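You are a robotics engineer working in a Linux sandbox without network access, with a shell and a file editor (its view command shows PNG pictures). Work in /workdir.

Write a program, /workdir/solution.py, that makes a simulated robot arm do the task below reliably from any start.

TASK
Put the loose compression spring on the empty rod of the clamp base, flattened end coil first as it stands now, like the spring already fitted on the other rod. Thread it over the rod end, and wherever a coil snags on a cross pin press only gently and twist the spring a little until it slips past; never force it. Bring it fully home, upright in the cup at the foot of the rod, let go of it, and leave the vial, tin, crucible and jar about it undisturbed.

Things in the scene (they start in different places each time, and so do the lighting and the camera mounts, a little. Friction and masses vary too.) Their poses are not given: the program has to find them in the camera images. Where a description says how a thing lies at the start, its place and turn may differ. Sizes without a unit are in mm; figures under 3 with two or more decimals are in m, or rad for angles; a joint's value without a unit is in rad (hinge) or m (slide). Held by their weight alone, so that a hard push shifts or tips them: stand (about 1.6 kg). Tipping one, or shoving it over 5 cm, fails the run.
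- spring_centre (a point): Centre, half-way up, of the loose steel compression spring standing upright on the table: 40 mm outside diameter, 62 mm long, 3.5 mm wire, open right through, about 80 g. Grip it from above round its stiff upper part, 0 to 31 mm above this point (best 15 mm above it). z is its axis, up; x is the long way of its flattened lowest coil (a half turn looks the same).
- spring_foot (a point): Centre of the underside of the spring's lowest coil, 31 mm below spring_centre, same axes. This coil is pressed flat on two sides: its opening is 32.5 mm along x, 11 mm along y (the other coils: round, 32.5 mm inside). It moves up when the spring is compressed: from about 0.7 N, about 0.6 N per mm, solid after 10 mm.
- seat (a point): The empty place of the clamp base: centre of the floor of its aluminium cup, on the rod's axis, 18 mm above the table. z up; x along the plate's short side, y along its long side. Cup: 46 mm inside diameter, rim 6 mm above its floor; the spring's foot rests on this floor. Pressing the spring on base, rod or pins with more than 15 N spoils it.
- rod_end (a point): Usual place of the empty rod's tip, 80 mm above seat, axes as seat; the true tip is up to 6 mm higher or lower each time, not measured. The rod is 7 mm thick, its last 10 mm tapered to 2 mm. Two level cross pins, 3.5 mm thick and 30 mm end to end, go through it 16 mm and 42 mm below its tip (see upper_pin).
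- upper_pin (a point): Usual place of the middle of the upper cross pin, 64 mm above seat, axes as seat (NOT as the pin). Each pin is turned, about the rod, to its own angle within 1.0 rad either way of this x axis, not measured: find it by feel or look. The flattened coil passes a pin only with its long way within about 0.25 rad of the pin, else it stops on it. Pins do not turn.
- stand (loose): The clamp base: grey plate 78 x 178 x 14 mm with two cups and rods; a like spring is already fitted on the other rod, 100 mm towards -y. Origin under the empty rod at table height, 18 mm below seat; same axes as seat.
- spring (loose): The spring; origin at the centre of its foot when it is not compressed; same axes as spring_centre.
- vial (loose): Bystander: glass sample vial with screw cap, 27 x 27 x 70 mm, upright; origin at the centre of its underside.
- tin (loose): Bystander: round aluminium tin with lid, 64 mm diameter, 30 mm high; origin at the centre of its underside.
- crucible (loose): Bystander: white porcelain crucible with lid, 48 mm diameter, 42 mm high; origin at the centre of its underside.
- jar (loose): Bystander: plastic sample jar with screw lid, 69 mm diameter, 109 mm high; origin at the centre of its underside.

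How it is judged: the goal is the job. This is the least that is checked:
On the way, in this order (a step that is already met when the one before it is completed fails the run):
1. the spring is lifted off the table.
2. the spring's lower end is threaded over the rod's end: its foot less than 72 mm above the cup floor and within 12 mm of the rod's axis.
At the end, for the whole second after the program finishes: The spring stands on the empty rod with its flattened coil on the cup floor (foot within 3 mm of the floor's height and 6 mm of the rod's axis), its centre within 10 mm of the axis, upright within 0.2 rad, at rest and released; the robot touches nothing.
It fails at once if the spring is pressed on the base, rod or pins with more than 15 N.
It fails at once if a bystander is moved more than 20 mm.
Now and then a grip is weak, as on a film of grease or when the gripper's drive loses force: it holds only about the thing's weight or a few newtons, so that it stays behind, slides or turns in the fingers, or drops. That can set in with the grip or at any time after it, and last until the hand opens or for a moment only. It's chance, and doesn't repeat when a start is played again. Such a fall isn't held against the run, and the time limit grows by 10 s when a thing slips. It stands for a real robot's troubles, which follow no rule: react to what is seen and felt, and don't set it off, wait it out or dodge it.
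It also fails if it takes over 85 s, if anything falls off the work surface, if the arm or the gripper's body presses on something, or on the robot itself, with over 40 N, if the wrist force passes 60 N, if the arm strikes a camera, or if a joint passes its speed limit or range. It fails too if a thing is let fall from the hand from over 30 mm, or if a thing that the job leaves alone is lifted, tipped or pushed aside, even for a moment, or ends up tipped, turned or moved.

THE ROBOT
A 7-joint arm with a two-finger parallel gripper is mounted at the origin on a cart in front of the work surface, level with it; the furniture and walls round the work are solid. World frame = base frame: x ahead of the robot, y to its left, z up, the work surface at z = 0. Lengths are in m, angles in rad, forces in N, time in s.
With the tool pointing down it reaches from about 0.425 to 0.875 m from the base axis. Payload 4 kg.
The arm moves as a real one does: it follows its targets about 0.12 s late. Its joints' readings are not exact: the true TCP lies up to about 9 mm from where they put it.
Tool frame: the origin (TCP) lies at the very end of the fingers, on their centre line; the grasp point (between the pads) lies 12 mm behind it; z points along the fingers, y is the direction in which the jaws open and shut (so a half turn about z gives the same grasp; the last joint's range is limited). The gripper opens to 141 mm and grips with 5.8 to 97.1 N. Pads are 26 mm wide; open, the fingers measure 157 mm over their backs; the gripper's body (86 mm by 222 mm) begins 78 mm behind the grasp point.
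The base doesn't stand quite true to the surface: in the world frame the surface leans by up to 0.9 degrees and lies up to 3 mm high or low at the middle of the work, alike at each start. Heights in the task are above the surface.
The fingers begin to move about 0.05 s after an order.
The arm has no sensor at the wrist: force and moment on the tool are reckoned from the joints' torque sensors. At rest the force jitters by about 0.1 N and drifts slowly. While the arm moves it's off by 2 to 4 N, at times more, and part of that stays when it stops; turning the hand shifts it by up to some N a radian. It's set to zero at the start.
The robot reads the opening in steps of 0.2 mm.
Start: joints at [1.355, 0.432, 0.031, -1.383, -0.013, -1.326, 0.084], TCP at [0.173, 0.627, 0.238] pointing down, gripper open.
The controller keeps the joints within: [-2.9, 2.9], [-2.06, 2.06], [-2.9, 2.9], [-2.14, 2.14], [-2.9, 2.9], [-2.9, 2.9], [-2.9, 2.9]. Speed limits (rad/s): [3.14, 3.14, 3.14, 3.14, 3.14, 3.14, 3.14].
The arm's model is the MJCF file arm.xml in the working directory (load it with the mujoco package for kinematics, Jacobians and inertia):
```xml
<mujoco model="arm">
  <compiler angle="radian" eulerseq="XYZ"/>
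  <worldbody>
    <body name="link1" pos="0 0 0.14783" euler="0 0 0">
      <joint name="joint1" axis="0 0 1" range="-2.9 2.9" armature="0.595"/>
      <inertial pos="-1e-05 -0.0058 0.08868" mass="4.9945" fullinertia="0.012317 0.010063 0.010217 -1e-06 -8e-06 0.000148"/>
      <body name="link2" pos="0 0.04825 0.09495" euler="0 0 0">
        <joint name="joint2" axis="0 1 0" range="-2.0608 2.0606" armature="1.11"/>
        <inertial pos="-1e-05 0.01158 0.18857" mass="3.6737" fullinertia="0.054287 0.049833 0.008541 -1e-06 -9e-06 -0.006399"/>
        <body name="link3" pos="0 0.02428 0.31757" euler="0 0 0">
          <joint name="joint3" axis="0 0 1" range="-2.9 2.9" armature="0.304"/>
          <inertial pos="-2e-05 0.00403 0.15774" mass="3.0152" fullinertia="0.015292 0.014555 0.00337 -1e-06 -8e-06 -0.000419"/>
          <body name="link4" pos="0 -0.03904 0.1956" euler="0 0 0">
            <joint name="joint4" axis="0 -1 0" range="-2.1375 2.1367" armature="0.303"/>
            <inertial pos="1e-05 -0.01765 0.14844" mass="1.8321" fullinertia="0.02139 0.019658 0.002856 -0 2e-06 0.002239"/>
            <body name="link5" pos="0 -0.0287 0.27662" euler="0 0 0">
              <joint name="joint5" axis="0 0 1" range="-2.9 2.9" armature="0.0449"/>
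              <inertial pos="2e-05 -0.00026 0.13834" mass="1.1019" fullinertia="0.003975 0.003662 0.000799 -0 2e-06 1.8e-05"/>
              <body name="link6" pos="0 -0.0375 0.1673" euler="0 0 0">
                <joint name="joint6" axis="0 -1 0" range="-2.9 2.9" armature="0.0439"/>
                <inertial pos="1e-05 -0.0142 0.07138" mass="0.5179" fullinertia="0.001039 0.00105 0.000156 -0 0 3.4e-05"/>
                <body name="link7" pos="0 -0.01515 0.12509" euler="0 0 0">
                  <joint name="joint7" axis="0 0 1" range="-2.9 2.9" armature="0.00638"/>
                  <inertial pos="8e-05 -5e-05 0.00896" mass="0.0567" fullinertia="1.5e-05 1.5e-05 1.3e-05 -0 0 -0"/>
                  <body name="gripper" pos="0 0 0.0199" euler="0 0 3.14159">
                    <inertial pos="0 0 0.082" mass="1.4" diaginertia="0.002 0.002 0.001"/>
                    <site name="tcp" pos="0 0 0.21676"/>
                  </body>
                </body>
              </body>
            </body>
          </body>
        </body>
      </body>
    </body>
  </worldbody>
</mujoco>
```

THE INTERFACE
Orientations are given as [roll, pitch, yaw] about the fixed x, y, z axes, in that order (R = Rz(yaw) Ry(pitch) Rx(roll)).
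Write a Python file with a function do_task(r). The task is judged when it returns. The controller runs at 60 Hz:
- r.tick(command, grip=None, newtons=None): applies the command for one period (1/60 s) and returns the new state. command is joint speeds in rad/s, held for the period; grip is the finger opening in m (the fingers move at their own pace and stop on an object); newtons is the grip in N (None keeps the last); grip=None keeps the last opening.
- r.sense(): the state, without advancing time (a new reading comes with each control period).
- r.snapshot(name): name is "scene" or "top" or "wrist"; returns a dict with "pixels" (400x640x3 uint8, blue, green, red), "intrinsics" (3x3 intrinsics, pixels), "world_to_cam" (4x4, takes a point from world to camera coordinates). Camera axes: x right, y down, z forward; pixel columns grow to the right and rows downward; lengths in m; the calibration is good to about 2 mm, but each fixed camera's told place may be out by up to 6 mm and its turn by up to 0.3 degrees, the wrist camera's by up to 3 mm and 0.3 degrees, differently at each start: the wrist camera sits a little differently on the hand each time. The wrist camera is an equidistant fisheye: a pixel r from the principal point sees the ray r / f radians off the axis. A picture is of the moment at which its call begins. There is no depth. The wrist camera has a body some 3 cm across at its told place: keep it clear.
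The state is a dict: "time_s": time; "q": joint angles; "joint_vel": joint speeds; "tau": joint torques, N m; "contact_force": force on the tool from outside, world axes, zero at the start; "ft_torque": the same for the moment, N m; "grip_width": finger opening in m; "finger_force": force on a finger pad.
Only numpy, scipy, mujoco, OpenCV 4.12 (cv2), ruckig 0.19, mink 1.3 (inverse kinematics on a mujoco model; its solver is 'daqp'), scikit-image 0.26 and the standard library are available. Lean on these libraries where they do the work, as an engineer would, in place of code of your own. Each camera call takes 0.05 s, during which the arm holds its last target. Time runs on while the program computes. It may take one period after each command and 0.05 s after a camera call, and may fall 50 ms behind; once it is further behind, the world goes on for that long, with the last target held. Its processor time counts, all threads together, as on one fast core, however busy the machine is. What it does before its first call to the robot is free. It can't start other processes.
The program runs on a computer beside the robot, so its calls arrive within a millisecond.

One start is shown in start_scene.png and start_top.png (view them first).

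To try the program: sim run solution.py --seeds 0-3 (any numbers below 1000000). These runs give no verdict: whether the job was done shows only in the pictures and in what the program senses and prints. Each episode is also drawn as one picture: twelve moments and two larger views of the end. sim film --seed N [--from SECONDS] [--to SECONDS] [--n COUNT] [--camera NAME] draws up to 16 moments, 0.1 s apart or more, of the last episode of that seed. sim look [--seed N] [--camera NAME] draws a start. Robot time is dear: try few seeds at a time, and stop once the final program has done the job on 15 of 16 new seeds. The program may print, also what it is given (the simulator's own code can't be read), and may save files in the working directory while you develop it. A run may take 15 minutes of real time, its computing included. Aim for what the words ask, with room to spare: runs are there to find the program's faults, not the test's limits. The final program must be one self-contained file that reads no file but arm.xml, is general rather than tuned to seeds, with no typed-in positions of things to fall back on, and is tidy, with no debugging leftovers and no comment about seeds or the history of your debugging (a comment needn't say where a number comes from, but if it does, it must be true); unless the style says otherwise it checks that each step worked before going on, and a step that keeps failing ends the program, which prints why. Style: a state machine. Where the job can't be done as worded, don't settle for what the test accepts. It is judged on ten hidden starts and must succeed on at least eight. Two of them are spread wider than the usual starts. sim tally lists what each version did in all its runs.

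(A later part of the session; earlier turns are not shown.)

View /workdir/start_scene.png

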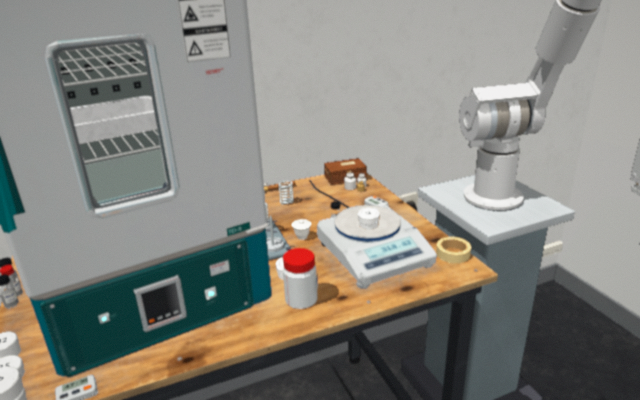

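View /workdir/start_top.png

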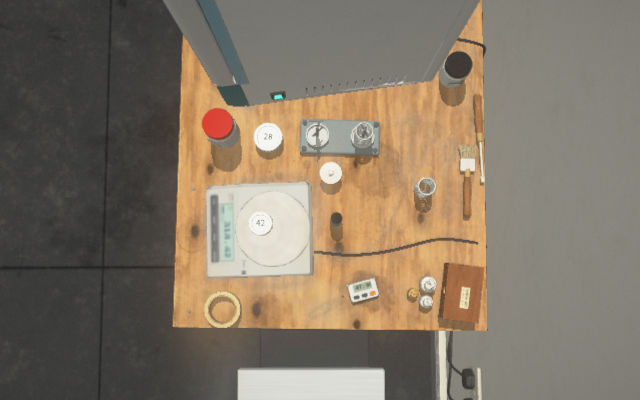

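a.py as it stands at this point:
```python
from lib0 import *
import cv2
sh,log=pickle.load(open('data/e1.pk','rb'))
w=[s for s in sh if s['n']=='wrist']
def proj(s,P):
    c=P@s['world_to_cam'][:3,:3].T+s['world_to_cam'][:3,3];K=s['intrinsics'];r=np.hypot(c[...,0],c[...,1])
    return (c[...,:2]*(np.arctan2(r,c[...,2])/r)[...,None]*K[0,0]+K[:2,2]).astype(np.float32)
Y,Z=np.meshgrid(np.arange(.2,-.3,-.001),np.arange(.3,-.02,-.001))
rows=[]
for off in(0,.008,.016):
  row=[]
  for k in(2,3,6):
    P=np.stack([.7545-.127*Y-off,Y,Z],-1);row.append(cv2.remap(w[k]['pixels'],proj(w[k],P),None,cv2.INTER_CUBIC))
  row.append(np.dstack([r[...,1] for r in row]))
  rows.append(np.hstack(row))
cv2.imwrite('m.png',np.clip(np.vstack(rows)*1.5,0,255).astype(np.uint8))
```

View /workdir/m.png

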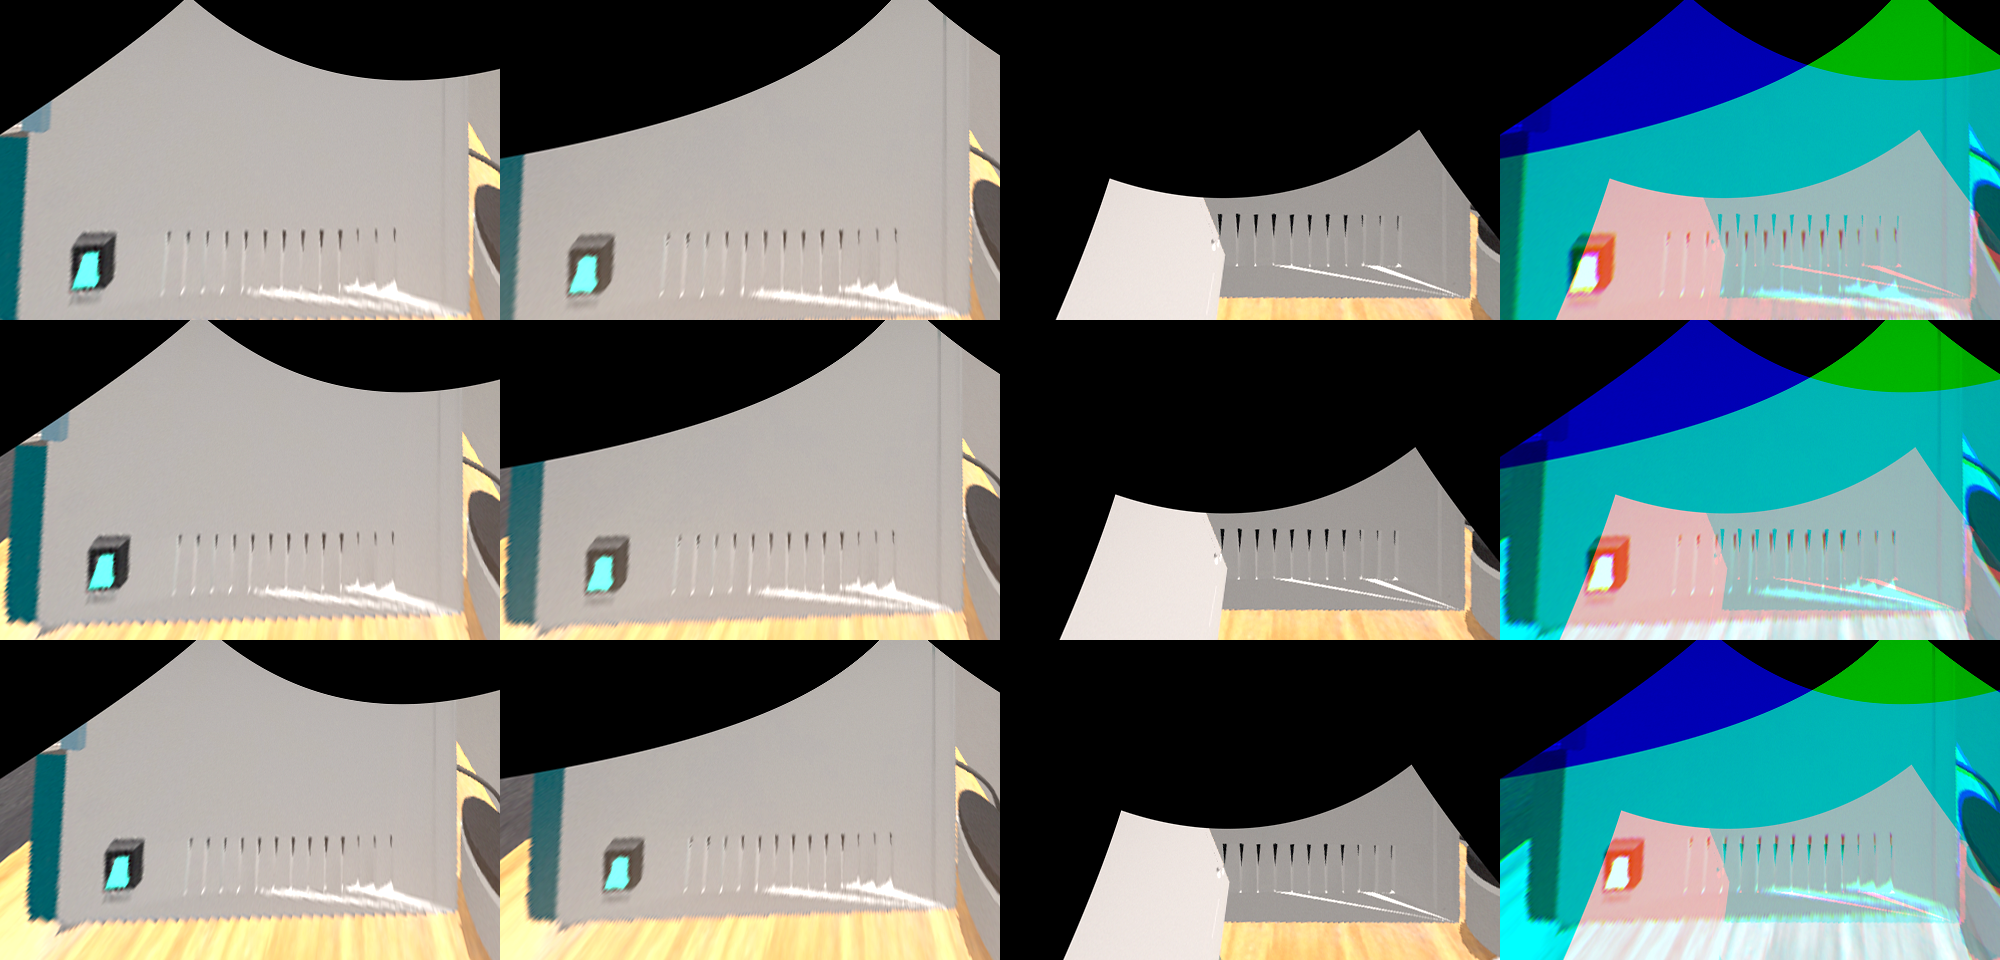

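```bash
cd /workdir; cat > p1.py <<'E'
"""Thread the loose compression spring onto the empty rod of the clamp base.

The hand holds the spring leaning back about its jaw axis. That keeps its wide body off the
wall behind the rod, and puts the wrist camera above the spring's bore, so that spring and base
are measured in the same pictures and the arm's own errors cancel. The cross pins are found by
look; every descent is guarded by feel.
"""
import itertools
from collections import deque, namedtuple

import cv2
import mink
import mujoco
import numpy as np
import ruckig
from scipy.interpolate import CubicSpline
from scipy.ndimage import map_coordinates
from scipy.optimize import least_squares
from scipy.spatial.transform import Rotation
from skimage.measure import LineModelND, ransac

cv2.setNumThreads(1)

# The parts (m).
WIRE = 0.00175                  # radius of the spring's wire, and of the cross pins
COIL = 0.01825                  # radius of a coil's centre line
BAR = 0.00725                   # from the axis to each straight side of the flattened coil
LENGTH = 0.062
PLATE_HALF = np.array([0.039, 0.089])
PLATE_MIDDLE = -0.05            # along the stand's y
PLATE_TOP = 0.014
PLATE_BEVEL = 0.002
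CUP_RADIUS, CUP_RIM = 0.026, 0.024
SEAT = 0.018
USUAL_TIP = 0.098
PIN_DEPTHS = (0.016, 0.042)     # below the tip
PIN_HALF = 0.015
OVEN_FEET = 0.016               # height of the lower edge of the wall behind the stand


class Failure(Exception):
    """A step did not work."""


# ---------------------------------------------------------------------------------- geometry

def pose(xyz=(0, 0, 0), rotvec=(0, 0, 0)):
    out = np.eye(4)
    out[:3, :3] = cv2.Rodrigues(np.array(rotvec, float))[0]
    out[:3, 3] = xyz
    return out


def on_axis(height, turn=0.0):
    return pose((0, 0, height), (0, 0, turn))


def apply(transform, points):
    return points @ transform[:3, :3].T + transform[:3, 3]


def inv(transform):
    return np.linalg.inv(transform)


def heading(transform):
    return np.arctan2(transform[1, 0], transform[0, 0])


def wrap(angle, period=2 * np.pi):
    return (angle + period / 2) % period - period / 2


def unit(vectors):
    return vectors / np.linalg.norm(vectors, axis=-1, keepdims=True)


# ------------------------------------------------------------------------------------ vision

# Points on the outline of a part, in the part's frame, with the directions along and out of it.
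Outline = namedtuple("Outline", "points along out")


class View:
    """A picture with its calibration, and the channels in which edges are sought."""

    def __init__(self, shot, fisheye):
        self.fisheye = fisheye
        self.focal = shot["intrinsics"][0, 0]
        self.centre = shot["intrinsics"][:2, 2]
        self.from_world = shot["world_to_cam"]
        blue, green, red = cv2.split(shot["pixels"].astype(np.float32))
        warmth = np.minimum(red - blue, 1.8 * (green - blue)) / (red + blue + 10)
        warm = warmth[::3, ::3][warmth[::3, ::3] > 0.15]
        # 1 on the wooden bench, lit or shaded, and 0 on anything grey.
        self.wood = np.clip(warmth / (np.median(warm) if warm.size else 1.0), 0, 1)
        self.light = np.log((blue + green + red) / 3 + 10)

    def pixels(self, from_part, points):
        p = apply(from_part, points)
        off_axis = np.hypot(p[..., 0], p[..., 1]) + 1e-12
        scale = np.arctan2(off_axis, p[..., 2]) / off_axis if self.fisheye else 1 / p[..., 2]
        return self.centre + self.focal * p[..., :2] * scale[..., None]

    @staticmethod
    def sample(channel, uv):
        return map_coordinates(channel, [uv[..., 1], uv[..., 0]], order=1, mode="nearest")

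    def find_edges(self, channel, contrast, outline, from_part, reach, signed=True):
        """Look across the outline for the strongest rise of the channel within reach pixels."""
        uv = self.pixels(from_part, outline.points)
        along = unit(self.pixels(from_part, outline.points + 1e-4 * outline.along) - uv)
        normal = along[:, ::-1] * (1, -1)
        out = self.pixels(from_part, outline.points + 1e-4 * outline.out) - uv
        normal *= np.sign((normal * out).sum(1))[:, None]
        steps = np.arange(-reach - 1.5, reach + 1.6, 0.5)
        line = uv[:, None] + steps[:, None] * normal[:, None]
        profile = sum(self.sample(channel, line + k * along[:, None]) for k in (-1, 0, 1)) / 3
        rise = profile[:, 4:] - profile[:, :-4]
        if not signed:
            rise = np.abs(rise)
        best = rise[:, 1:-1].argmax(1) + 1
        before, peak, after = (rise[np.arange(len(uv)), best + k] for k in (-1, 0, 1))
        offset = steps[best + 2] + 0.25 * (after - before) / np.maximum(2 * peak - before - after, 1e-6)
        good = (peak > contrast) & (peak >= before) & (peak >= after)
        return outline.points[good], (uv + offset[:, None] * normal)[good], normal[good]


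def joined(outlines):
    return Outline(*(np.concatenate(field) for field in zip(*outlines)))


def ring(radius, height, count=72):
    angles = np.linspace(0, 2 * np.pi, count, endpoint=False)
    out = np.c_[np.cos(angles), np.sin(angles), np.zeros(count)]
    return Outline(radius * out + (0, 0, height), np.cross((0, 0, 1), out), out)


def straight(xs, y, height):
    count = len(xs)
    return Outline(np.c_[xs, np.full(count, y), np.full(count, height)],
                   np.tile((1.0, 0, 0), (count, 1)), np.tile((0, 1.0, 0), (count, 1)))


def wire_sides(centre_line, eye, radius=WIRE, sides=(1, -1)):
    """The outline of a round wire as seen from eye."""
    across = unit(np.cross(centre_line.along, centre_line.points - eye))
    across *= np.sign((across * centre_line.out).sum(1))[:, None]
    return joined([Outline(centre_line.points + side * radius * across, centre_line.along, side * across)
                   for side in sides])


def plate_outline(eye):
    sides = []
    for axis, sign in itertools.product((0, 1), (1, -1)):
        out, along = sign * np.eye(3)[axis], np.eye(3)[1 - axis]
        middle = out * (PLATE_HALF[axis] - PLATE_BEVEL) + (0, PLATE_MIDDLE, 0)
        middle[2] = PLATE_BEVEL if (eye - middle) @ out > 0 else PLATE_TOP - PLATE_BEVEL
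        span = PLATE_HALF[1 - axis] - 0.007
        points = middle + np.arange(-span, span, 0.003)[:, None] * along
        sides.append(Outline(points, np.tile(along, (len(points), 1)), np.tile(out, (len(points), 1))))
    return wire_sides(joined(sides), eye, PLATE_BEVEL, (1,))


def cup_outline(_eye):
    rim = ring(CUP_RADIUS, CUP_RIM, 48)
    return rim._replace(out=-rim.out)


PIN_LINE = straight(np.outer((-1, 1), np.arange(0.0065, 0.0136, 0.001)).ravel(), 0, 0)


def pin_outline(eye):
    return wire_sides(PIN_LINE, eye)


def hidden_by_spring(points, eye):
    """Whether the sight lines through the points meet the spring, seen nearly end on."""
    rays = points - eye
    top, foot = (eye[:2] + rays[:, :2] * ((z - eye[2]) / rays[:, 2:]) for z in (LENGTH - WIRE, WIRE))
    radii = np.linalg.norm([top, foot], axis=2)
    wall = (radii.max(0) > COIL - WIRE) & (radii.min(0) < COIL + WIRE)
    bars = (radii[1] < COIL) & (np.abs(np.abs(foot[:, 1]) - BAR) < WIRE)
    return wall | bars


def spring_outline(eye):
    xs = np.arange(-0.015, 0.0151, 0.001)
    wires = [ring(COIL, LENGTH - WIRE), ring(COIL, WIRE), straight(xs, BAR, WIRE), straight(xs, -BAR, WIRE)]
    outline = wire_sides(joined(wires), eye)
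    free = ~(hidden_by_spring(outline.points + 0.0003 * outline.out, eye)
             | hidden_by_spring(outline.points + 0.002 * outline.out, eye))
    return Outline(*(field[free] for field in outline))


# A part to be fitted in one view: its outline as a function of the eye, and how its edges look.
Feature = namedtuple("Feature", "view outline channel contrast signed", defaults=(True,))


def fit_edges(features, place, spreads, reaches):
    """Fit the parameters of place(), which gives each feature's pose in its camera.

    The parameters start at 0 and are expected within their spreads. Returns them, and for each
    feature the share of its outline that lies on an edge in the picture.
    """
    spreads = np.asarray(spreads, float)
    scaled = np.zeros(len(spreads))
    for reach in reaches:
        found, sizes = [], []
        for feature, from_part in zip(features, place(scaled * spreads)):
            outline = feature.outline(inv(from_part)[:3, 3])
            sizes.append(max(len(outline.points), 1))
            found.append(feature.view.find_edges(feature.channel, feature.contrast, outline,
                                                 from_part, reach, feature.signed))

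        def misses(x):
            return [((feature.view.pixels(from_part, points) - seen) * normal).sum(1)
                    for feature, from_part, (points, seen, normal) in zip(features, place(x * spreads), found)]

        def residuals(x):
            miss = np.concatenate(misses(x)) / (0.25 * reach)
            return np.r_[np.sign(miss) * np.sqrt(np.log1p(miss ** 2)), x]

        scaled = least_squares(residuals, scaled, max_nfev=4, ftol=1e-3).x
    return scaled * spreads, [np.sum(np.abs(m) < 0.8) / n for m, n in zip(misses(scaled), sizes)]


def stand_features(view):
    return [Feature(view, plate_outline, view.wood, 0.35), Feature(view, cup_outline, view.light, 0.08)]


def locate_plate(view, stand):
    """The stand's pose from its plate's outline, given a guess that is good to some 25 mm."""
    from_stand = view.from_world @ stand
    outline = plate_outline(inv(from_stand)[:3, 3])
    shifts = np.array([(x, y, 0) for x, y in itertools.product(np.arange(-0.028, 0.029, 0.004), repeat=2)])
    outside, inside = (view.sample(view.wood, view.pixels(from_stand, outline.points + k * outline.out + shifts[:, None]))
                       for k in (0.003, -0.003))
    return track_plate(view, stand @ pose(shifts[(outside - inside).sum(1).argmax()]), 0.004, (5, 2.5, 1.5))


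def track_plate(view, stand, height_spread=0.0005, reaches=(5, 2.5, 1.5)):
    """Refine the stand's place and turn on the bench. Returns it and the share of outline seen."""
    def moved(p):
        return stand @ pose(p[:3], (0, 0, p[3]))

    p, (share,) = fit_edges(stand_features(view)[:1], lambda p: [view.from_world @ moved(p)],
                            (0.004, 0.004, height_spread, 0.03), reaches)
    return moved(p), share


def guess_pins(views, stands):
    """The tip's height and the pins' angles that put dark lines where the pictures have them."""
    angles = np.arange(-np.pi / 2, np.pi / 2, 0.04)
    tips = USUAL_TIP + np.arange(-0.007, 0.0071, 0.002)
    strips = PIN_LINE.points[::2] + np.array([(0, 0, 0), (0, 0.0032, 0), (0, -0.0032, 0)])[:, None]
    turned = np.array([apply(on_axis(0, angle), strips) for angle in angles])
    scores = np.zeros((len(tips), 2, len(angles)))
    for (i, tip), (k, depth) in itertools.product(enumerate(tips), enumerate(PIN_DEPTHS)):
        for view, stand in zip(views, stands):
            light = view.sample(view.light, view.pixels(view.from_world @ stand @ on_axis(tip - depth), turned))
            scores[i, k] += np.clip(light[:, 1:] - light[:, :1], -0.6, 0.6).mean((1, 2))
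    best = scores.max(2).sum(1).argmax()
    return tips[best], angles[scores[best].argmax(1)]


def measure_rod(views, stand):
    """Fit stand, tip height, pin angles and the wrist camera's mounting to several views at once."""
    stands, shares = zip(*(locate_plate(view, stand) for view in views))
    if min(shares) < 0.4:
        raise Failure("the wrist camera does not see the clamp base")
    tip, pins = guess_pins(views, stands)
    stand = stands[0].copy()
    stand[:3, 3] = np.mean([s[:3, 3] for s in stands], axis=0)
    # Each view starts from its own fit; its slack is what the common parameters leave over.
    starts = np.array([s[:3, 3] - stand[:3, 3] for s in stands])

    def solution(p):
        return stand @ pose(p[:3], p[3:6]), tip + p[6], pins + p[7:9], pose(p[9:12], (*p[12:14], 0))

    def place(p):
        base, height, angles, mount = solution(p)
        parts = [np.eye(4)] * 2 + [on_axis(height - d, a) for d, a in zip(PIN_DEPTHS, angles)]
        cameras = [mount @ view.from_world @ pose(slack) @ base for view, slack in zip(views, p[14:].reshape(-1, 3))]
        return [camera @ part for camera in cameras for part in parts]

    features = [f for view in views for f in stand_features(view) + [Feature(view, pin_outline, view.light, 0.15)] * 2]
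    spreads = [0.005] * 3 + [0.015] * 3 + [0.004, 0.1, 0.1] + [0.002] * 3 + [0.004] * 2 + [0.0004] * starts.size
    p, shares = fit_edges(features, place, spreads, (5, 2.5, 1.5, 1.5))
    shares = np.reshape(shares, (-1, 4))
    return solution(p), shares, p


def fit_spring(view, spring, spreads, reaches=(4, 2, 1.5)):
    """Refine the spring's pose from its outline against the bench. Returns it and the share seen."""
    def moved(p):
        return spring @ pose((0, 0, LENGTH)) @ pose(p[:3], p[3:]) @ pose((0, 0, -LENGTH))

    p, (share,) = fit_edges([Feature(view, spring_outline, view.wood, 0.3)],
                            lambda p: [view.from_world @ moved(p)], spreads, reaches)
    return moved(p), share


def search_spring(view, near, radius, step):
    """The place and turn, about an upright guess, at which the spring's silhouette matches best."""
    grid = np.arange(-0.026, 0.0261, 0.0015)
    patch = np.array([(x, y, LENGTH / 2) for x in grid for y in grid if np.hypot(x, y) < 0.026])
    from_near = view.from_world @ near
    eye = inv(from_near)[:3, 3]
    turns = np.arange(-np.pi / 2, np.pi / 2, 0.13)
    models = np.array([hidden_by_spring(apply(on_axis(0, -t), patch), apply(on_axis(0, -t), eye)) for t in turns])
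    shifts = np.array([(x, y, 0) for x, y in itertools.product(np.arange(-radius, radius + 1e-6, step), repeat=2)])
    seen = -view.sample(view.wood, view.pixels(from_near, patch + shifts[:, None]))
    match = unit(seen - seen.mean(1, keepdims=True) + 1e-9) @ unit(models - models.mean(1, keepdims=True)).T
    i, k = np.unravel_index(match.argmax(), match.shape)
    return near @ pose(shifts[i], (0, 0, turns[k])), match[i, k]


class BenchMap:
    """The bench as the top camera sees it, on a grid that covers the arm's reach."""

    CELL = 0.002
    CORNER = np.array([0.25, -0.5])
    SHAPE = (310, 450)

    def __init__(self, view):
        self.view = view
        self.xy = self.CORNER + self.CELL * np.moveaxis(np.indices(self.SHAPE), 0, -1)

    def wood(self, height):
        points = np.dstack([self.xy, np.full(self.SHAPE, height)])
        uv = self.view.pixels(self.view.from_world, points).astype(np.float32)
        return cv2.remap(self.view.wood, uv, None, cv2.INTER_LINEAR)

    def offsets(self, half):
        cells = round(half / self.CELL)
        return np.meshgrid(*[np.arange(-cells, cells + 1) * self.CELL] * 2, indexing="ij")

    def find_stand(self):
        """A grey rectangle of the plate's size with wood all round it."""
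        wood, best = self.wood(PLATE_TOP), (0, None)
        dx, dy = self.offsets(0.11)
        for turn in np.arange(-np.pi / 2, np.pi / 2, 0.07):
            c, s = np.cos(turn), np.sin(turn)
            beyond = np.maximum(np.abs(c * dx + s * dy) - PLATE_HALF[0], np.abs(c * dy - s * dx) - PLATE_HALF[1])
            inside, border = beyond < 0, (beyond > 0) & (beyond < 0.01)
            score = cv2.filter2D(wood, -1, (border / border.sum() - inside / inside.sum()).astype(np.float32))
            cell = np.unravel_index(score.argmax(), self.SHAPE)
            if score[cell] > best[0]:
                best = score[cell], pose((*self.xy[cell], 0), (0, 0, turn)) @ pose((0, -PLATE_MIDDLE, 0))
        if best[0] < 0.5:
            raise Failure("the top camera does not see the clamp base")
        return track_plate(self.view, best[1], reaches=(3, 1.5))[0]

    def find_spring(self):
        """The upright spring, or None: a grey ring with wood inside and out."""
        radius = np.hypot(*self.offsets(0.03))
        coil, bore, around = np.abs(radius - COIL) < 0.002, radius < 0.013, np.abs(radius - 0.027) < 0.003
        wood = self.wood(LENGTH / 2)
        on_coil, in_bore, outside = (cv2.filter2D(wood, -1, (m / m.sum()).astype(np.float32))
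                                     for m in (coil, bore, around))
        score = np.minimum(in_bore, outside) + outside - 2 * on_coil
        peaks = np.argwhere(score == cv2.dilate(score, np.ones((15, 15))))
        peaks = sorted(map(tuple, peaks), key=lambda cell: -score[cell])[:5]
        spring, match = max((search_spring(self.view, pose((*self.xy[cell], 0)), 0.004, 0.001) for cell in peaks),
                            key=lambda found: found[1])
        return spring, match

    def find_walls(self, stand):
        """Where the bench ends behind the stand and to its right, as (point, inward normal)."""
        wood = cv2.morphologyEx((self.wood(OVEN_FEET) > 0.55).astype(np.uint8), cv2.MORPH_OPEN, np.ones((3, 3)))
        rows, columns = np.arange(self.SHAPE[0]), np.arange(self.SHAPE[1])
        far = self.xy[rows[-1] - wood[::-1].argmax(0), columns][wood.any(0)]
        right = self.xy[rows, wood.argmax(1)][wood.any(1)]
        walls = []
        for edge in (far[np.abs(far[:, 1] - stand[1, 3]) < 0.2], right):
            point, along = ransac(edge, LineModelND, 2, 0.003, max_trials=40, rng=0)[0].params
            normal = along[::-1] * (1, -1)
            walls.append((point, normal * np.sign((stand[:2, 3] - point) @ normal)))
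        return walls
E
cat > t1.py <<'E'
from p1 import *
import pickle,time,glob
np.set_printoptions(precision=4,suppress=True,linewidth=170)
sh,log=pickle.load(open('data/e1.pk','rb'))
def draw(s,view,items,c,half=60,z=5):
    x0,y0=max(0,int(c[0])-half),max(0,int(c[1])-half)
    im=cv2.resize(s['pixels'][y0:y0+2*half,x0:x0+2*half],None,fx=z,fy=z,interpolation=cv2.INTER_CUBIC)
    for fn,T in items:
        for u in view.pixels(T,fn(inv(T)[:3,3]).points): cv2.circle(im,tuple(int(k) for k in (u-[x0,y0]+.5)*z),1,(0,0,255),-1)
    return im
if __name__=='__main__':
  for i in range(10,40,1):
    s=dict(sh[0]);s['pixels']=cv2.imread(f'looks/top_{i}.png');t=time.process_time()
    b=BenchMap(View(s,False));st=b.find_stand();t1=time.process_time();sp,m=b.find_spring();w=b.find_walls(st)
    print(i,st[:2,3],round(heading(st),2),sp[:2,3],round(heading(sp),2),round(m,2),'wall',[round((st[:2,3]-p)@n,3) for p,n in w],w[0][1],round((sp[:2,3]-w[1][0])@w[1][1],3),round(t1-t,2),round(time.process_time()-t1,2))
  b=BenchMap(View(sh[0],False));st=b.find_stand();sp,m=b.find_spring();print(st[:3,3],heading(st),sp[:3,3],heading(sp))
  w=[s for s in sh if s['n']=='wrist'];V=[View(s,True) for s in w]
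  ix=[0,1,2,3,4];t=time.process_time()
  (base,tip,pins,mount),shares,p=measure_rod([V[i] for i in ix],st);print(time.process_time()-t,base,tip,pins,p[9:14],p[14:]*1e3,shares,sep='\n')
  ims=[]
  for i in (1,2,3,6):
    V[i].from_world=mount@V[i].from_world
    b2,s2=track_plate(V[i],base);print(i,(inv(base)@b2)[:3,3]*1e3,s2)
    T=V[i].from_world@b2
    ims.append(draw(w[i],V[i],[(plate_outline,T),(cup_outline,T)]+[(pin_outline,T@on_axis(tip-d,a)) for d,a in zip(PIN_DEPTHS,pins)],V[i].pixels(T,np.array([0,0,.03])),50,4.5))
  for i in (0,5,6,8):
    V[i].from_world=mount@w[i]['world_to_cam']
    g=base.copy();g[:3,3]=apply(base,np.r_[apply(inv(base),sp[:3,3])[:2],.13*(i==8)]);t=time.process_time()
    g,m=search_spring(V[i],g,.02,.002);g,s2=fit_spring(V[i],g,[.004,.004,.004,.03,.03,.2]);print(i,m,s2,(inv(base)@g)[:3,3]*1e3,(inv(base)@g)[:3,2],heading(g),time.process_time()-t)
    T=V[i].from_world@g;ims.append(draw(w[i],V[i],[(spring_outline,T)],V[i].pixels(T,np.array([0,0,.03])),45,5))
  cv2.imwrite('m.png',np.vstack([np.hstack(ims[:4]),np.hstack(ims[4:])]))
E
OMP_NUM_THREADS=1 python t1.py
```

View /workdir/m.png

```text
10 [ 0.6744 -0.1223] -0.02 [ 0.531 -0.105] 0.25 0.81 wall [np.float64(0.066), np.float64(0.232)] [-0.9908 -0.1353] 0.249 0.46 0.18
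11 [ 0.6465 -0.1328] -0.11 [ 0.353 -0.228] 0.25 0.78 wall [np.float64(0.064), np.float64(0.261)] [-0.995  -0.1003] 0.157 0.44 0.15
12 [ 0.6552 -0.0195] -0.07 [ 0.371 -0.181] 0.12 0.75 wall [np.float64(0.063), np.float64(0.358)] [-0.9966 -0.0819] 0.182 0.45 0.18
13 [ 0.675  -0.0314] 0.02 [ 0.469 -0.136] 0.77 0.85 wall [np.float64(0.066), np.float64(0.365)] [-0.9911 -0.1333] 0.258 0.45 0.16
14 [ 0.5829 -0.0781] 0.29 [ 0.415 -0.25 ] 0.38 0.78 wall [np.float64(0.13), np.float64(0.309)] [-0.9904 -0.1385] 0.138 0.45 0.18
15 [ 0.6753 -0.0782] -0.09 [ 0.388 -0.204] 0.25 0.82 wall [np.float64(0.056), np.float64(0.319)] [-0.993  -0.1179] 0.189 0.45 0.15
16 [ 0.6518 -0.0517] 0.04 [ 0.461 -0.26 ] -0.66 0.79 wall [np.float64(0.077), np.float64(0.338)] [-0.9936 -0.1128] 0.125 0.44 0.18
17 [ 0.5744 -0.1225] 0.06 [ 0.481 -0.154] 0.25 0.86 wall [np.float64(0.176), np.float64(0.267)] [-0.9915 -0.1304] 0.235 0.44 0.16
18 [ 0.6173 -0.0655] -0.07 [ 0.482 -0.146] 0.9 0.77 wall [np.float64(0.103), np.float64(0.326)] [-0.9927 -0.1203] 0.243 0.44 0.17
19 [ 0.6741 -0.1005] -0.04 [ 0.378 -0.186] 0.25 0.75 wall [np.float64(0.052), np.float64(0.274)] [-0.9916 -0.1297] 0.187 0.45 0.17
20 [ 0.6709 -0.1629] 0.14 [ 0.523 -0.047] 1.16 0.81 wall [np.float64(0.072), np.float64(0.203)] [-0.9914 -0.1306] 0.317 0.45 0.18
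21 [ 0.5875 -0.1142] -0.1 [ 0.43  -0.146] -1.05 0.79 wall [np.float64(0.122), np.float64(0.256)] [-0.9965 -0.0833] 0.216 0.44 0.15
22 [ 0.5737 -0.1511] 0.18 [ 0.473 -0.201] 0.38 0.81 wall [np.float64(0.139), np.float64(0.234)] [-0.9953 -0.0967] 0.18 0.36 0.18
23 [ 0.4811 -0.0596] -0.1 [ 0.38  -0.204] -0.14 0.81 wall [np.float64(0.25), np.float64(0.296)] [-0.9969 -0.0782] 0.146 0.42 0.14
24 [ 0.6425 -0.1546] 0.11 [ 0.473 -0.111] 1.29 0.83 wall [np.float64(0.106), np.float64(0.246)] [-0.9939 -0.1106] 0.284 0.41 0.13
25 [ 0.6381 -0.0975] 0.04 [ 0.463 -0.252] -0.14 0.84 wall [np.float64(0.096), np.float64(0.272)] [-0.9963 -0.0861] 0.11 0.4 0.14
26 [ 0.6295 -0.0853] 0.21 [ 0.482 -0.212] 1.55 0.77 wall [np.float64(0.091), np.float64(0.293)] [-0.9934 -0.1143] 0.163 0.45 0.14
27 [ 0.6797 -0.0118] -0.02 [ 0.42 -0.24] -0.01 0.75 wall [np.float64(0.053), np.float64(0.357)] [-0.9961 -0.088 ] 0.116 0.38 0.11
28 [ 0.5957 -0.1374] -0.08 [ 0.427 -0.26 ] 0.77 0.8 wall [np.float64(0.145), np.float64(0.226)] [-0.9915 -0.1298] 0.103 0.43 0.2
29 [ 0.6044 -0.1128] -0.0 [ 0.503 -0.161] 0.64 0.81 wall [np.float64(0.107), np.float64(0.274)] [-0.9939 -0.1101] 0.224 0.45 0.19
30 [ 0.6696 -0.1842] 0.13 [ 0.506 -0.107] 0.25 0.81 wall [np.float64(0.075), np.float64(0.208)] [-0.9958 -0.0917] 0.278 0.49 0.19
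31 [ 0.6554 -0.1528] 0.09 [ 0.447 -0.158] -0.53 0.78 wall [np.float64(0.082), np.float64(0.219)] [-0.995  -0.0998] 0.209 0.49 0.16
32 [ 0.6492 -0.0963] 0.03 [ 0.534 -0.172] 0.25 0.84 wall [np.float64(0.076), np.float64(0.275)] [-0.9938 -0.1111] 0.197 0.49 0.2
33 [ 0.517  -0.1781] 0.0 [ 0.382 -0.209] 0.64 0.81 wall [np.float64(0.196), np.float64(0.219)] [-0.9929 -0.119 ] 0.185 0.52 0.16
34 [ 0.6612 -0.1125] 0.21 [ 0.459 -0.071] -1.57 0.83 wall [np.float64(0.089), np.float64(0.269)] [-0.9901 -0.1404] 0.31 0.5 0.23
35 [ 0.6345 -0.1168] 0.31 [ 0.522 -0.2  ] 1.29 0.81 wall [np.float64(0.094), np.float64(0.265)] [-0.9945 -0.1051] 0.178 0.49 0.18
36 [ 0.6424 -0.1267] 0.04 [ 0.391 -0.258] 0.64 0.73 wall [np.float64(0.073), np.float64(0.272)] [-0.9931 -0.1169] 0.137 0.5 0.18
37 [ 0.6515 -0.1266] 0.18 [ 0.462 -0.223] 1.03 0.8 wall [np.float64(0.066), np.float64(0.264)] [-0.9961 -0.0881] 0.16 0.5 0.19
38 [ 0.6271 -0.1247] 0.17 [ 0.526 -0.193] 1.16 0.8 wall [np.float64(0.091), np.float64(0.274)] [-0.9942 -0.1078] 0.203 0.49 0.23
39 [ 0.6577 -0.0342] 0.04 [ 0.429 -0.12 ] 1.29 0.8 wall [np.float64(0.076), np.float64(0.362)] [-0.9915 -0.1298] 0.273 0.47 0.1
[ 0.6348 -0.1426 -0.0009] 0.32561872263691893 [ 0.525 -0.09   0.   ] 0.5092036732051017
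0.6143677910000029
[[ 0.9432 -0.3316  0.0192  0.6363]
 [ 0.3319  0.9432 -0.0115 -0.1411]
 [-0.0143  0.0172  0.9997 -0.0087]
 [ 0.      0.      0.      1.    ]]
0.09687505192243315
[1.1159 0.6528]
[ 0.001   0.      0.0008 -0.0046 -0.0028]
[-0.1805  0.2103 -0.2903  0.033   0.2593  0.1533  0.0907 -0.1956 -0.346   0.0759  0.0855  0.5804 -0.0089 -0.3587 -0.0824]
[[0.9156 0.9792 0.375  0.9375]
 [0.9221 1.     0.     1.    ]
 [0.8701 1.     0.     1.    ]
 [0.6688 0.9792 0.125  1.    ]
 [0.8442 0.7708 0.1875 0.9062]]
1 [0.083  0.187  0.0994] 0.922077922077922
2 [ 0.02   -0.2334 -0.4199] 0.8701298701298701
3 [0.0619 0.1038 0.3882] 0.6688311688311688
6 [ 2.0958 -4.9958 -1.1675] 0.564935064935065
0 0.8505101852443252 0.9911504424778761 [-89.122   88.2556  -3.3206] [0.0036 0.0025 1.    ] 0.4848894330199325 0.1349742080000027
5 0.8287126569978334 1.0 [-87.2773  84.386   -3.3125] [0.0063 0.0025 1.    ] 0.47293450898111933 0.11327284000000049
6 0.8549167760644548 1.0 [-86.5007  83.8694  -1.0379] [0.0061 0.0033 1.    ] 0.47226763035161207 0.11292878600000122
8 0.7289049541235775 0.875 [-91.3112  86.5945 128.0775] [0.0033 0.0055 1.    ] 0.4599196421308861 0.10054299599999794
/workdir/p1.py:377: FutureWarning: `params` is deprecated since version 0.26 and will be removed in version 2.2. `params` attribute deprecated; use ``origin, direction`` attributes instead.
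  point, along = ransac(edge, LineModelND, 2, 0.003, max_trials=40, rng=0)[0].params
/workdir/p1.py:377: FutureWarning: `params` is deprecated since version 0.26 and will be removed in version 2.2. `params` attribute deprecated; use ``origin, direction`` attributes instead.
  point, along = ransac(edge, LineModelND, 2, 0.003, max_trials=40, rng=0)[0].params
/workdir/p1.py:377: FutureWarning: `params` is deprecated since version 0.26 and will be removed in version 2.2. `params` attribute deprecated; use ``origin, direction`` attributes instead.
  point, along = ransac(edge, LineModelND, 2, 0.003, max_trials=40, rng=0)[0].params
/workdir/p1.py:377: FutureWarning: `params` is deprecated since version 0.26 and will be removed in version 2.2. `params` attribute deprecated; use ``origin, direction`` attributes instead.
  point, along = ransac(edge, LineModelND, 2, 0.003, max_trials=40, rng=0)[0].params
/workdir/p1.py:377: FutureWarning: `params` is deprecated since version 0.26 and will be removed in version 2.2. `params` attribute deprecated; use ``origin, direction`` attributes instead.
  point, along = ransac(edge, LineModelND, 2, 0.003, max_trials=40, rng=0)[0].params
/workdir/p1.py:377: FutureWarning: `params` is deprecated since version 0.26 and will be removed in version 2.2. `params` attribute deprecated; use ``origin, direction`` attributes instead.
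  point, along = ransac(edge, LineModelND, 2, 0.003, max_trials=40, rng=0)[0].params
/workdir/p1.py:377: FutureWarning: `params` is deprecated since version 0.26 and will be removed in version 2.2. `params` attribute deprecated; use ``origin, direction`` attributes instead.
  point, along = ransac(edge, LineModelND, 2, 0.003, max_trials=40, rng=0)[0].params
/workdir/p1.py:377: FutureWarning: `params` is deprecated since version 0.26 and will be removed in version 2.2. `params` attribute deprecated; use ``origin, direction`` attributes instead.
  point, along = ransac(edge, LineModelND, 2, 0.003, max_trials=40, rng=0)[0].params
/workdir/p1.py:377: FutureWarning: `params` is deprecated since version 0.26 and will be removed in version 2.2. `params` attribute deprecated; use ``origin, direction`` attributes instead.
  point, along = ransac(edge, LineModelND, 2, 0.003, max_trials=40, rng=0)[0].params
/workdir/p1.py:377: FutureWarning: `params` is deprecated since version 0.26 and will be removed in version 2.2. `params` attribute deprecated; use ``origin, direction`` attributes instead.
  point, along = ransac(edge, LineModelND, 2, 0.003, max_trials=40, rng=0)[0].params
/workdir/p1.py:377: FutureWarning: `params` is deprecated since version 0.26 and will be removed in version 2.2. `params` attribute deprecated; use ``origin, direction`` attributes instead.
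  point, along = ransac(edge, LineModelND, 2, 0.003, max_trials=40, rng=0)[0].params
/workdir/p1.py:377: FutureWarning: `params` is deprecated since version 0.26 and will be removed in version 2.2. `params` attribute deprecated; use ``origin, direction`` attributes instead.
  point, along = ransac(edge, LineModelND, 2, 0.003, max_trials=40, rng=0)[0].params
/workdir/p1.py:377: FutureWarning: `params` is deprecated since version 0.26 and will be removed in version 2.2. `params` attribute deprecated; use ``origin, direction`` attributes instead.
  point, along = ransac(edge, LineModelND, 2, 0.003, max_trials=40, rng=0)[0].params
/workdir/p1.py:377: FutureWarning: `params` is deprecated since version 0.26 and will be removed in version 2.2. `params` attribute deprecated; use ``origin, direction`` attributes instead.
  point, along = ransac(edge, LineModelND, 2, 0.003, max_trials=40, rng=0)[0].params
/workdir/p1.py:377: FutureWarning: `params` is deprecated since version 0.26 and will be removed in version 2.2. `params` attribute deprecated; use ``origin, direction`` attributes instead.
  point, along = ransac(edge, LineModelND, 2, 0.003, max_trials=40, rng=0)[0].params
/workdir/p1.py:377: FutureWarning: `params` is deprecated since version 0.26 and will be removed in version 2.2. `params` attribute deprecated; use ``origin, direction`` attributes instead.
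  point, along = ransac(edge, LineModelND, 2, 0.003, max_trials=40, rng=0)[0].params
/workdir/p1.py:377: FutureWarning: `params` is deprecated since version 0.26 and will be removed in version 2.2. `params` attribute deprecated; use ``origin, direction`` attributes instead.
  point, along = ransac(edge, LineModelND, 2, 0.003, max_trials=40, rng=0)[0].params
/workdir/p1.py:377: FutureWarning: `params` is deprecated since version 0.26 and will be removed in version 2.2. `params` attribute deprecated; use ``origin, direction`` attributes instead.
  point, along = ransac(edge, LineModelND, 2, 0.003, max_trials=40, rng=0)[0].params
/workdir/p1.py:377: FutureWarning: `params` is deprecated since version 0.26 and will be removed in version 2.2. `params` attribute deprecated; use ``origin, direction`` attributes instead.
  point, along = ransac(edge, LineModelND, 2, 0.003, max_trials=40, rng=0)[0].params
/workdir/p1.py:377: FutureWarning: `params` is deprecated since version 0.26 and will be removed in version 2.2. `params` attribute deprecated; use ``origin, direction`` attributes instead.
  point, along = ransac(edge, LineModelND, 2, 0.003, max_trials=40, rng=0)[0].params
/workdir/p1.py:377: FutureWarning: `params` is deprecated since version 0.26 and will be removed in version 2.2. `params` attribute deprecated; use ``origin, direction`` attributes instead.
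  point, along = ransac(edge, LineModelND, 2, 0.003, max_trials=40, rng=0)[0].params
/workdir/p1.py:377: FutureWarning: `params` is deprecated since version 0.26 and will be removed in version 2.2. `params` attribute deprecated; use ``origin, direction`` attributes instead.
  point, along = ransac(edge, LineModelND, 2, 0.003, max_trials=40, rng=0)[0].params
/workdir/p1.py:377: FutureWarning: `params` is deprecated since version 0.26 and will be removed in version 2.2. `params` attribute deprecated; use ``origin, direction`` attributes instead.
  point, along = ransac(edge, LineModelND, 2, 0.003, max_trials=40, rng=0)[0].params
/workdir/p1.py:377: FutureWarning: `params` is deprecated since version 0.26 and will be removed in version 2.2. `params` attribute deprecated; use ``origin, direction`` attributes instead.
  point, along = ransac(edge, LineModelND, 2, 0.003, max_trials=40, rng=0)[0].params
/workdir/p1.py:377: FutureWarning: `params` is deprecated since version 0.26 and will be removed in version 2.2. `params` attribute deprecated; use ``origin, direction`` attributes instead.
  point, along = ransac(edge, LineModelND, 2, 0.003, max_trials=40, rng=0)[0].params
/workdir/p1.py:377: FutureWarning: `params` is deprecated since version 0.26 and will be removed in version 2.2. `params` attribute deprecated; use ``origin, direction`` attributes instead.
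  point, along = ransac(edge, LineModelND, 2, 0.003, max_trials=40, rng=0)[0].params
/workdir/p1.py:377: FutureWarning: `params` is deprecated since version 0.26 and will be removed in version 2.2. `params` attribute deprecated; use ``origin, direction`` attributes instead.
  point, along = ransac(edge, LineModelND, 2, 0.003, max_trials=40, rng=0)[0].params
/workdir/p1.py:377: FutureWarning: `params` is deprecated since version 0.26 and will be removed in version 2.2. `params` attribute deprecated; use ``origin, direction`` attributes instead.
  point, along = ransac(edge, LineModelND, 2, 0.003, max_trials=40, rng=0)[0].params
/workdir/p1.py:377: FutureWarning: `params` is deprecated since version 0.26 and will be removed in version 2.2. `params` attribute deprecated; use ``origin, direction`` attributes instead.
  point, along = ransac(edge, LineModelND, 2, 0.003, max_trials=40, rng=0)[0].params
/workdir/p1.py:377: FutureWarning: `params` is deprecated since version 0.26 and will be removed in version 2.2. `params` attribute deprecated; use ``origin, direction`` attributes instead.
  point, along = ransac(edge, LineModelND, 2, 0.003, max_trials=40, rng=0)[0].params
/workdir/p1.py:377: FutureWarning: `params` is deprecated since version 0.26 and will be removed in version 2.2. `params` attribute deprecated; use ``origin, direction`` attributes instead.
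  point, along = ransac(edge, LineModelND, 2, 0.003, max_trials=40, rng=0)[0].params
/workdir/p1.py:377: FutureWarning: `params` is deprecated since version 0.26 and will be removed in version 2.2. `params` attribute deprecated; use ``origin, direction`` attributes instead.
  point, along = ransac(edge, LineModelND, 2, 0.003, max_trials=40, rng=0)[0].params
/workdir/p1.py:377: FutureWarning: `params` is deprecated since version 0.26 and will be removed in version 2.2. `params` attribute deprecated; use ``origin, direction`` attributes instead.
  point, along = ransac(edge, LineModelND, 2, 0.003, max_trials=40, rng=0)[0].params
/workdir/p1.py:377: FutureWarning: `params` is deprecated since version 0.26 and will be removed in version 2.2. `params` attribute deprecated; use ``origin, direction`` attributes instead.
  point, along = ransac(edge, LineModelND, 2, 0.003, max_trials=40, rng=0)[0].params
/workdir/p1.py:377: FutureWarning: `params` is deprecated since version 0.26 and will be removed in version 2.2. `params` attribute deprecated; use ``origin, direction`` attributes instead.
  point, along = ransac(edge, LineModelND, 2, 0.003, max_trials=40, rng=0)[0].params
/workdir/p1.py:377: FutureWarning: `params` is deprecated since version 0.26 and will be removed in version 2.2. `params` attribute deprecated; use ``origin, direction`` attributes instead.
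  point, along = ransac(edge, LineModelND, 2, 0.003, max_trials=40, rng=0)[0].params
/workdir/p1.py:377: FutureWarning: `params` is deprecated since version 0.26 and will be removed in version 2.2. `params` attribute deprecated; use ``origin, direction`` attributes instead.
  point, along = ransac(edge, LineModelND, 2, 0.003, max_trials=40, rng=0)[0].params
/workdir/p1.py:377: FutureWarning: `params` is deprecated since version 0.26 and will be removed in version 2.2. `params` attribute deprecated; use ``origin, direction`` attributes instead.
  point, along = ransac(edge, LineModelND, 2, 0.003, max_trials=40, rng=0)[0].params
/workdir/p1.py:377: FutureWarning: `params` is deprecated since version 0.26 and will be removed in version 2.2. `params` attribute deprecated; use ``origin, direction`` attributes instead.
  point, along = ransac(edge, LineModelND, 2, 0.003, max_trials=40, rng=0)[0].params
/workdir/p1.py:377: FutureWarning: `params` is deprecated since version 0.26 and will be removed in version 2.2. `params` attribute deprecated; use ``origin, direction`` attributes instead.
  point, along = ransac(edge, LineModelND, 2, 0.003, max_trials=40, rng=0)[0].params
/workdir/p1.py:377: FutureWarning: `params` is deprecated since version 0.26 and will be removed in version 2.2. `params` attribute deprecated; use ``origin, direction`` attributes instead.
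  point, along = ransac(edge, LineModelND, 2, 0.003, max_trials=40, rng=0)[0].params
/workdir/p1.py:377: FutureWarning: `params` is deprecated since version 0.26 and will be removed in version 2.2. `params` attribute deprecated; use ``origin, direction`` attributes instead.
  point, along = ransac(edge, LineModelND, 2, 0.003, max_trials=40, rng=0)[0].params
/workdir/p1.py:377: FutureWarning: `params` is deprecated since version 0.26 and will be removed in version 2.2. `params` attribute deprecated; use ``origin, direction`` attributes instead.
  point, along = ransac(edge, LineModelND, 2, 0.003, max_trials=40, rng=0)[0].params
/workdir/p1.py:377: FutureWarning: `params` is deprecated since version 0.26 and will be removed in version 2.2. `params` attribute deprecated; use ``origin, direction`` attributes instead.
  point, along = ransac(edge, LineModelND, 2, 0.003, max_trials=40, rng=0)[0].params
/workdir/p1.py:377: FutureWarning: `params` is deprecated since version 0.26 and will be removed in version 2.2. `params` attribute deprecated; use ``origin, direction`` attributes instead.
  point, along = ransac(edge, LineModelND, 2, 0.003, max_trials=40, rng=0)[0].params
/workdir/p1.py:377: FutureWarning: `params` is deprecated since version 0.26 and will be removed in version 2.2. `params` attribute deprecated; use ``origin, direction`` attributes instead.
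  point, along = ransac(edge, LineModelND, 2, 0.003, max_trials=40, rng=0)[0].params
/workdir/p1.py:377: FutureWarning: `params` is deprecated since version 0.26 and will be removed in version 2.2. `params` attribute deprecated; use ``origin, direction`` attributes instead.
  point, along = ransac(edge, LineModelND, 2, 0.003, max_trials=40, rng=0)[0].params
/workdir/p1.py:377: FutureWarning: `params` is deprecated since version 0.26 and will be removed in version 2.2. `params` attribute deprecated; use ``origin, direction`` attributes instead.
  point, along = ransac(edge, LineModelND, 2, 0.003, max_trials=40, rng=0)[0].params
/workdir/p1.py:377: FutureWarning: `params` is deprecated since version 0.26 and will be removed in version 2.2. `params` attribute deprecated; use ``origin, direction`` attributes instead.
  point, along = ransac(edge, LineModelND, 2, 0.003, max_trials=40, rng=0)[0].params
/workdir/p1.py:377: FutureWarning: `params` is deprecated since version 0.26 and will be removed in version 2.2. `params` attribute deprecated; use ``origin, direction`` attributes instead.
  point, along = ransac(edge, LineModelND, 2, 0.003, max_trials=40, rng=0)[0].params
/workdir/p1.py:377: FutureWarning: `params` is deprecated since version 0.26 and will be removed in version 2.2. `params` attribute deprecated; use ``origin, direction`` attributes instead.
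  point, along = ransac(edge, LineModelND, 2, 0.003, max_trials=40, rng=0)[0].params
/workdir/p1.py:377: FutureWarning: `params` is deprecated since version 0.26 and will be removed in version 2.2. `params` attribute deprecated; use ``origin, direction`` attributes instead.
  point, along = ransac(edge, LineModelND, 2, 0.003, max_trials=40, rng=0)[0].params
/workdir/p1.py:377: FutureWarning: `params` is deprecated since version 0.26 and will be removed in version 2.2. `params` attribute deprecated; use ``origin, direction`` attributes instead.
  point, along = ransac(edge, LineModelND, 2, 0.003, max_trials=40, rng=0)[0].params
/workdir/p1.py:377: FutureWarning: `params` is deprecated since version 0.26 and will be removed in version 2.2. `params` attribute deprecated; use ``origin, direction`` attributes instead.
  point, along = ransac(edge, LineModelND, 2, 0.003, max_trials=40, rng=0)[0].params
/workdir/p1.py:377: FutureWarning: `params` is deprecated since version 0.26 and will be removed in version 2.2. `params` attribute deprecated; use ``origin, direction`` attributes instead.
  point, along = ransac(edge, LineModelND, 2, 0.003, max_trials=40, rng=0)[0].params
/workdir/p1.py:377: FutureWarning: `params` is deprecated since version 0.26 and will be removed in version 2.2. `params` attribute deprecated; use ``origin, direction`` attributes instead.
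  point, along = ransac(edge, LineModelND, 2, 0.003, max_trials=40, rng=0)[0].params
/workdir/p1.py:377: FutureWarning: `params` is deprecated since version 0.26 and will be removed in version 2.2. `params` attribute deprecated; use ``origin, direction`` attributes instead.
  point, along = ransac(edge, LineModelND, 2, 0.003, max_trials=40, rng=0)[0].params
/workdir/p1.py:377: FutureWarning: `params` is deprecated since version 0.26 and will be removed in version 2.2. `params` attribute deprecated; use ``origin, direction`` attributes instead.
  point, along = ransac(edge, LineModelND, 2, 0.003, max_trials=40, rng=0)[0].params
/workdir/p1.py:377: FutureWarning: `params` is deprecated since version 0.26 and will be removed in version 2.2. `params` attribute deprecated; use ``origin, direction`` attributes instead.
  point, along = ransac(edge, LineModelND, 2, 0.003, max_trials=40, rng=0)[0].params
/workdir/p1.py:377: FutureWarning: `params` is deprecated since version 0.26 and will be removed in version 2.2. `params` attribute deprecated; use ``origin, direction`` attributes instead.
  point, along = ransac(edge, LineModelND, 2, 0.003, max_trials=40, rng=0)[0].params
```

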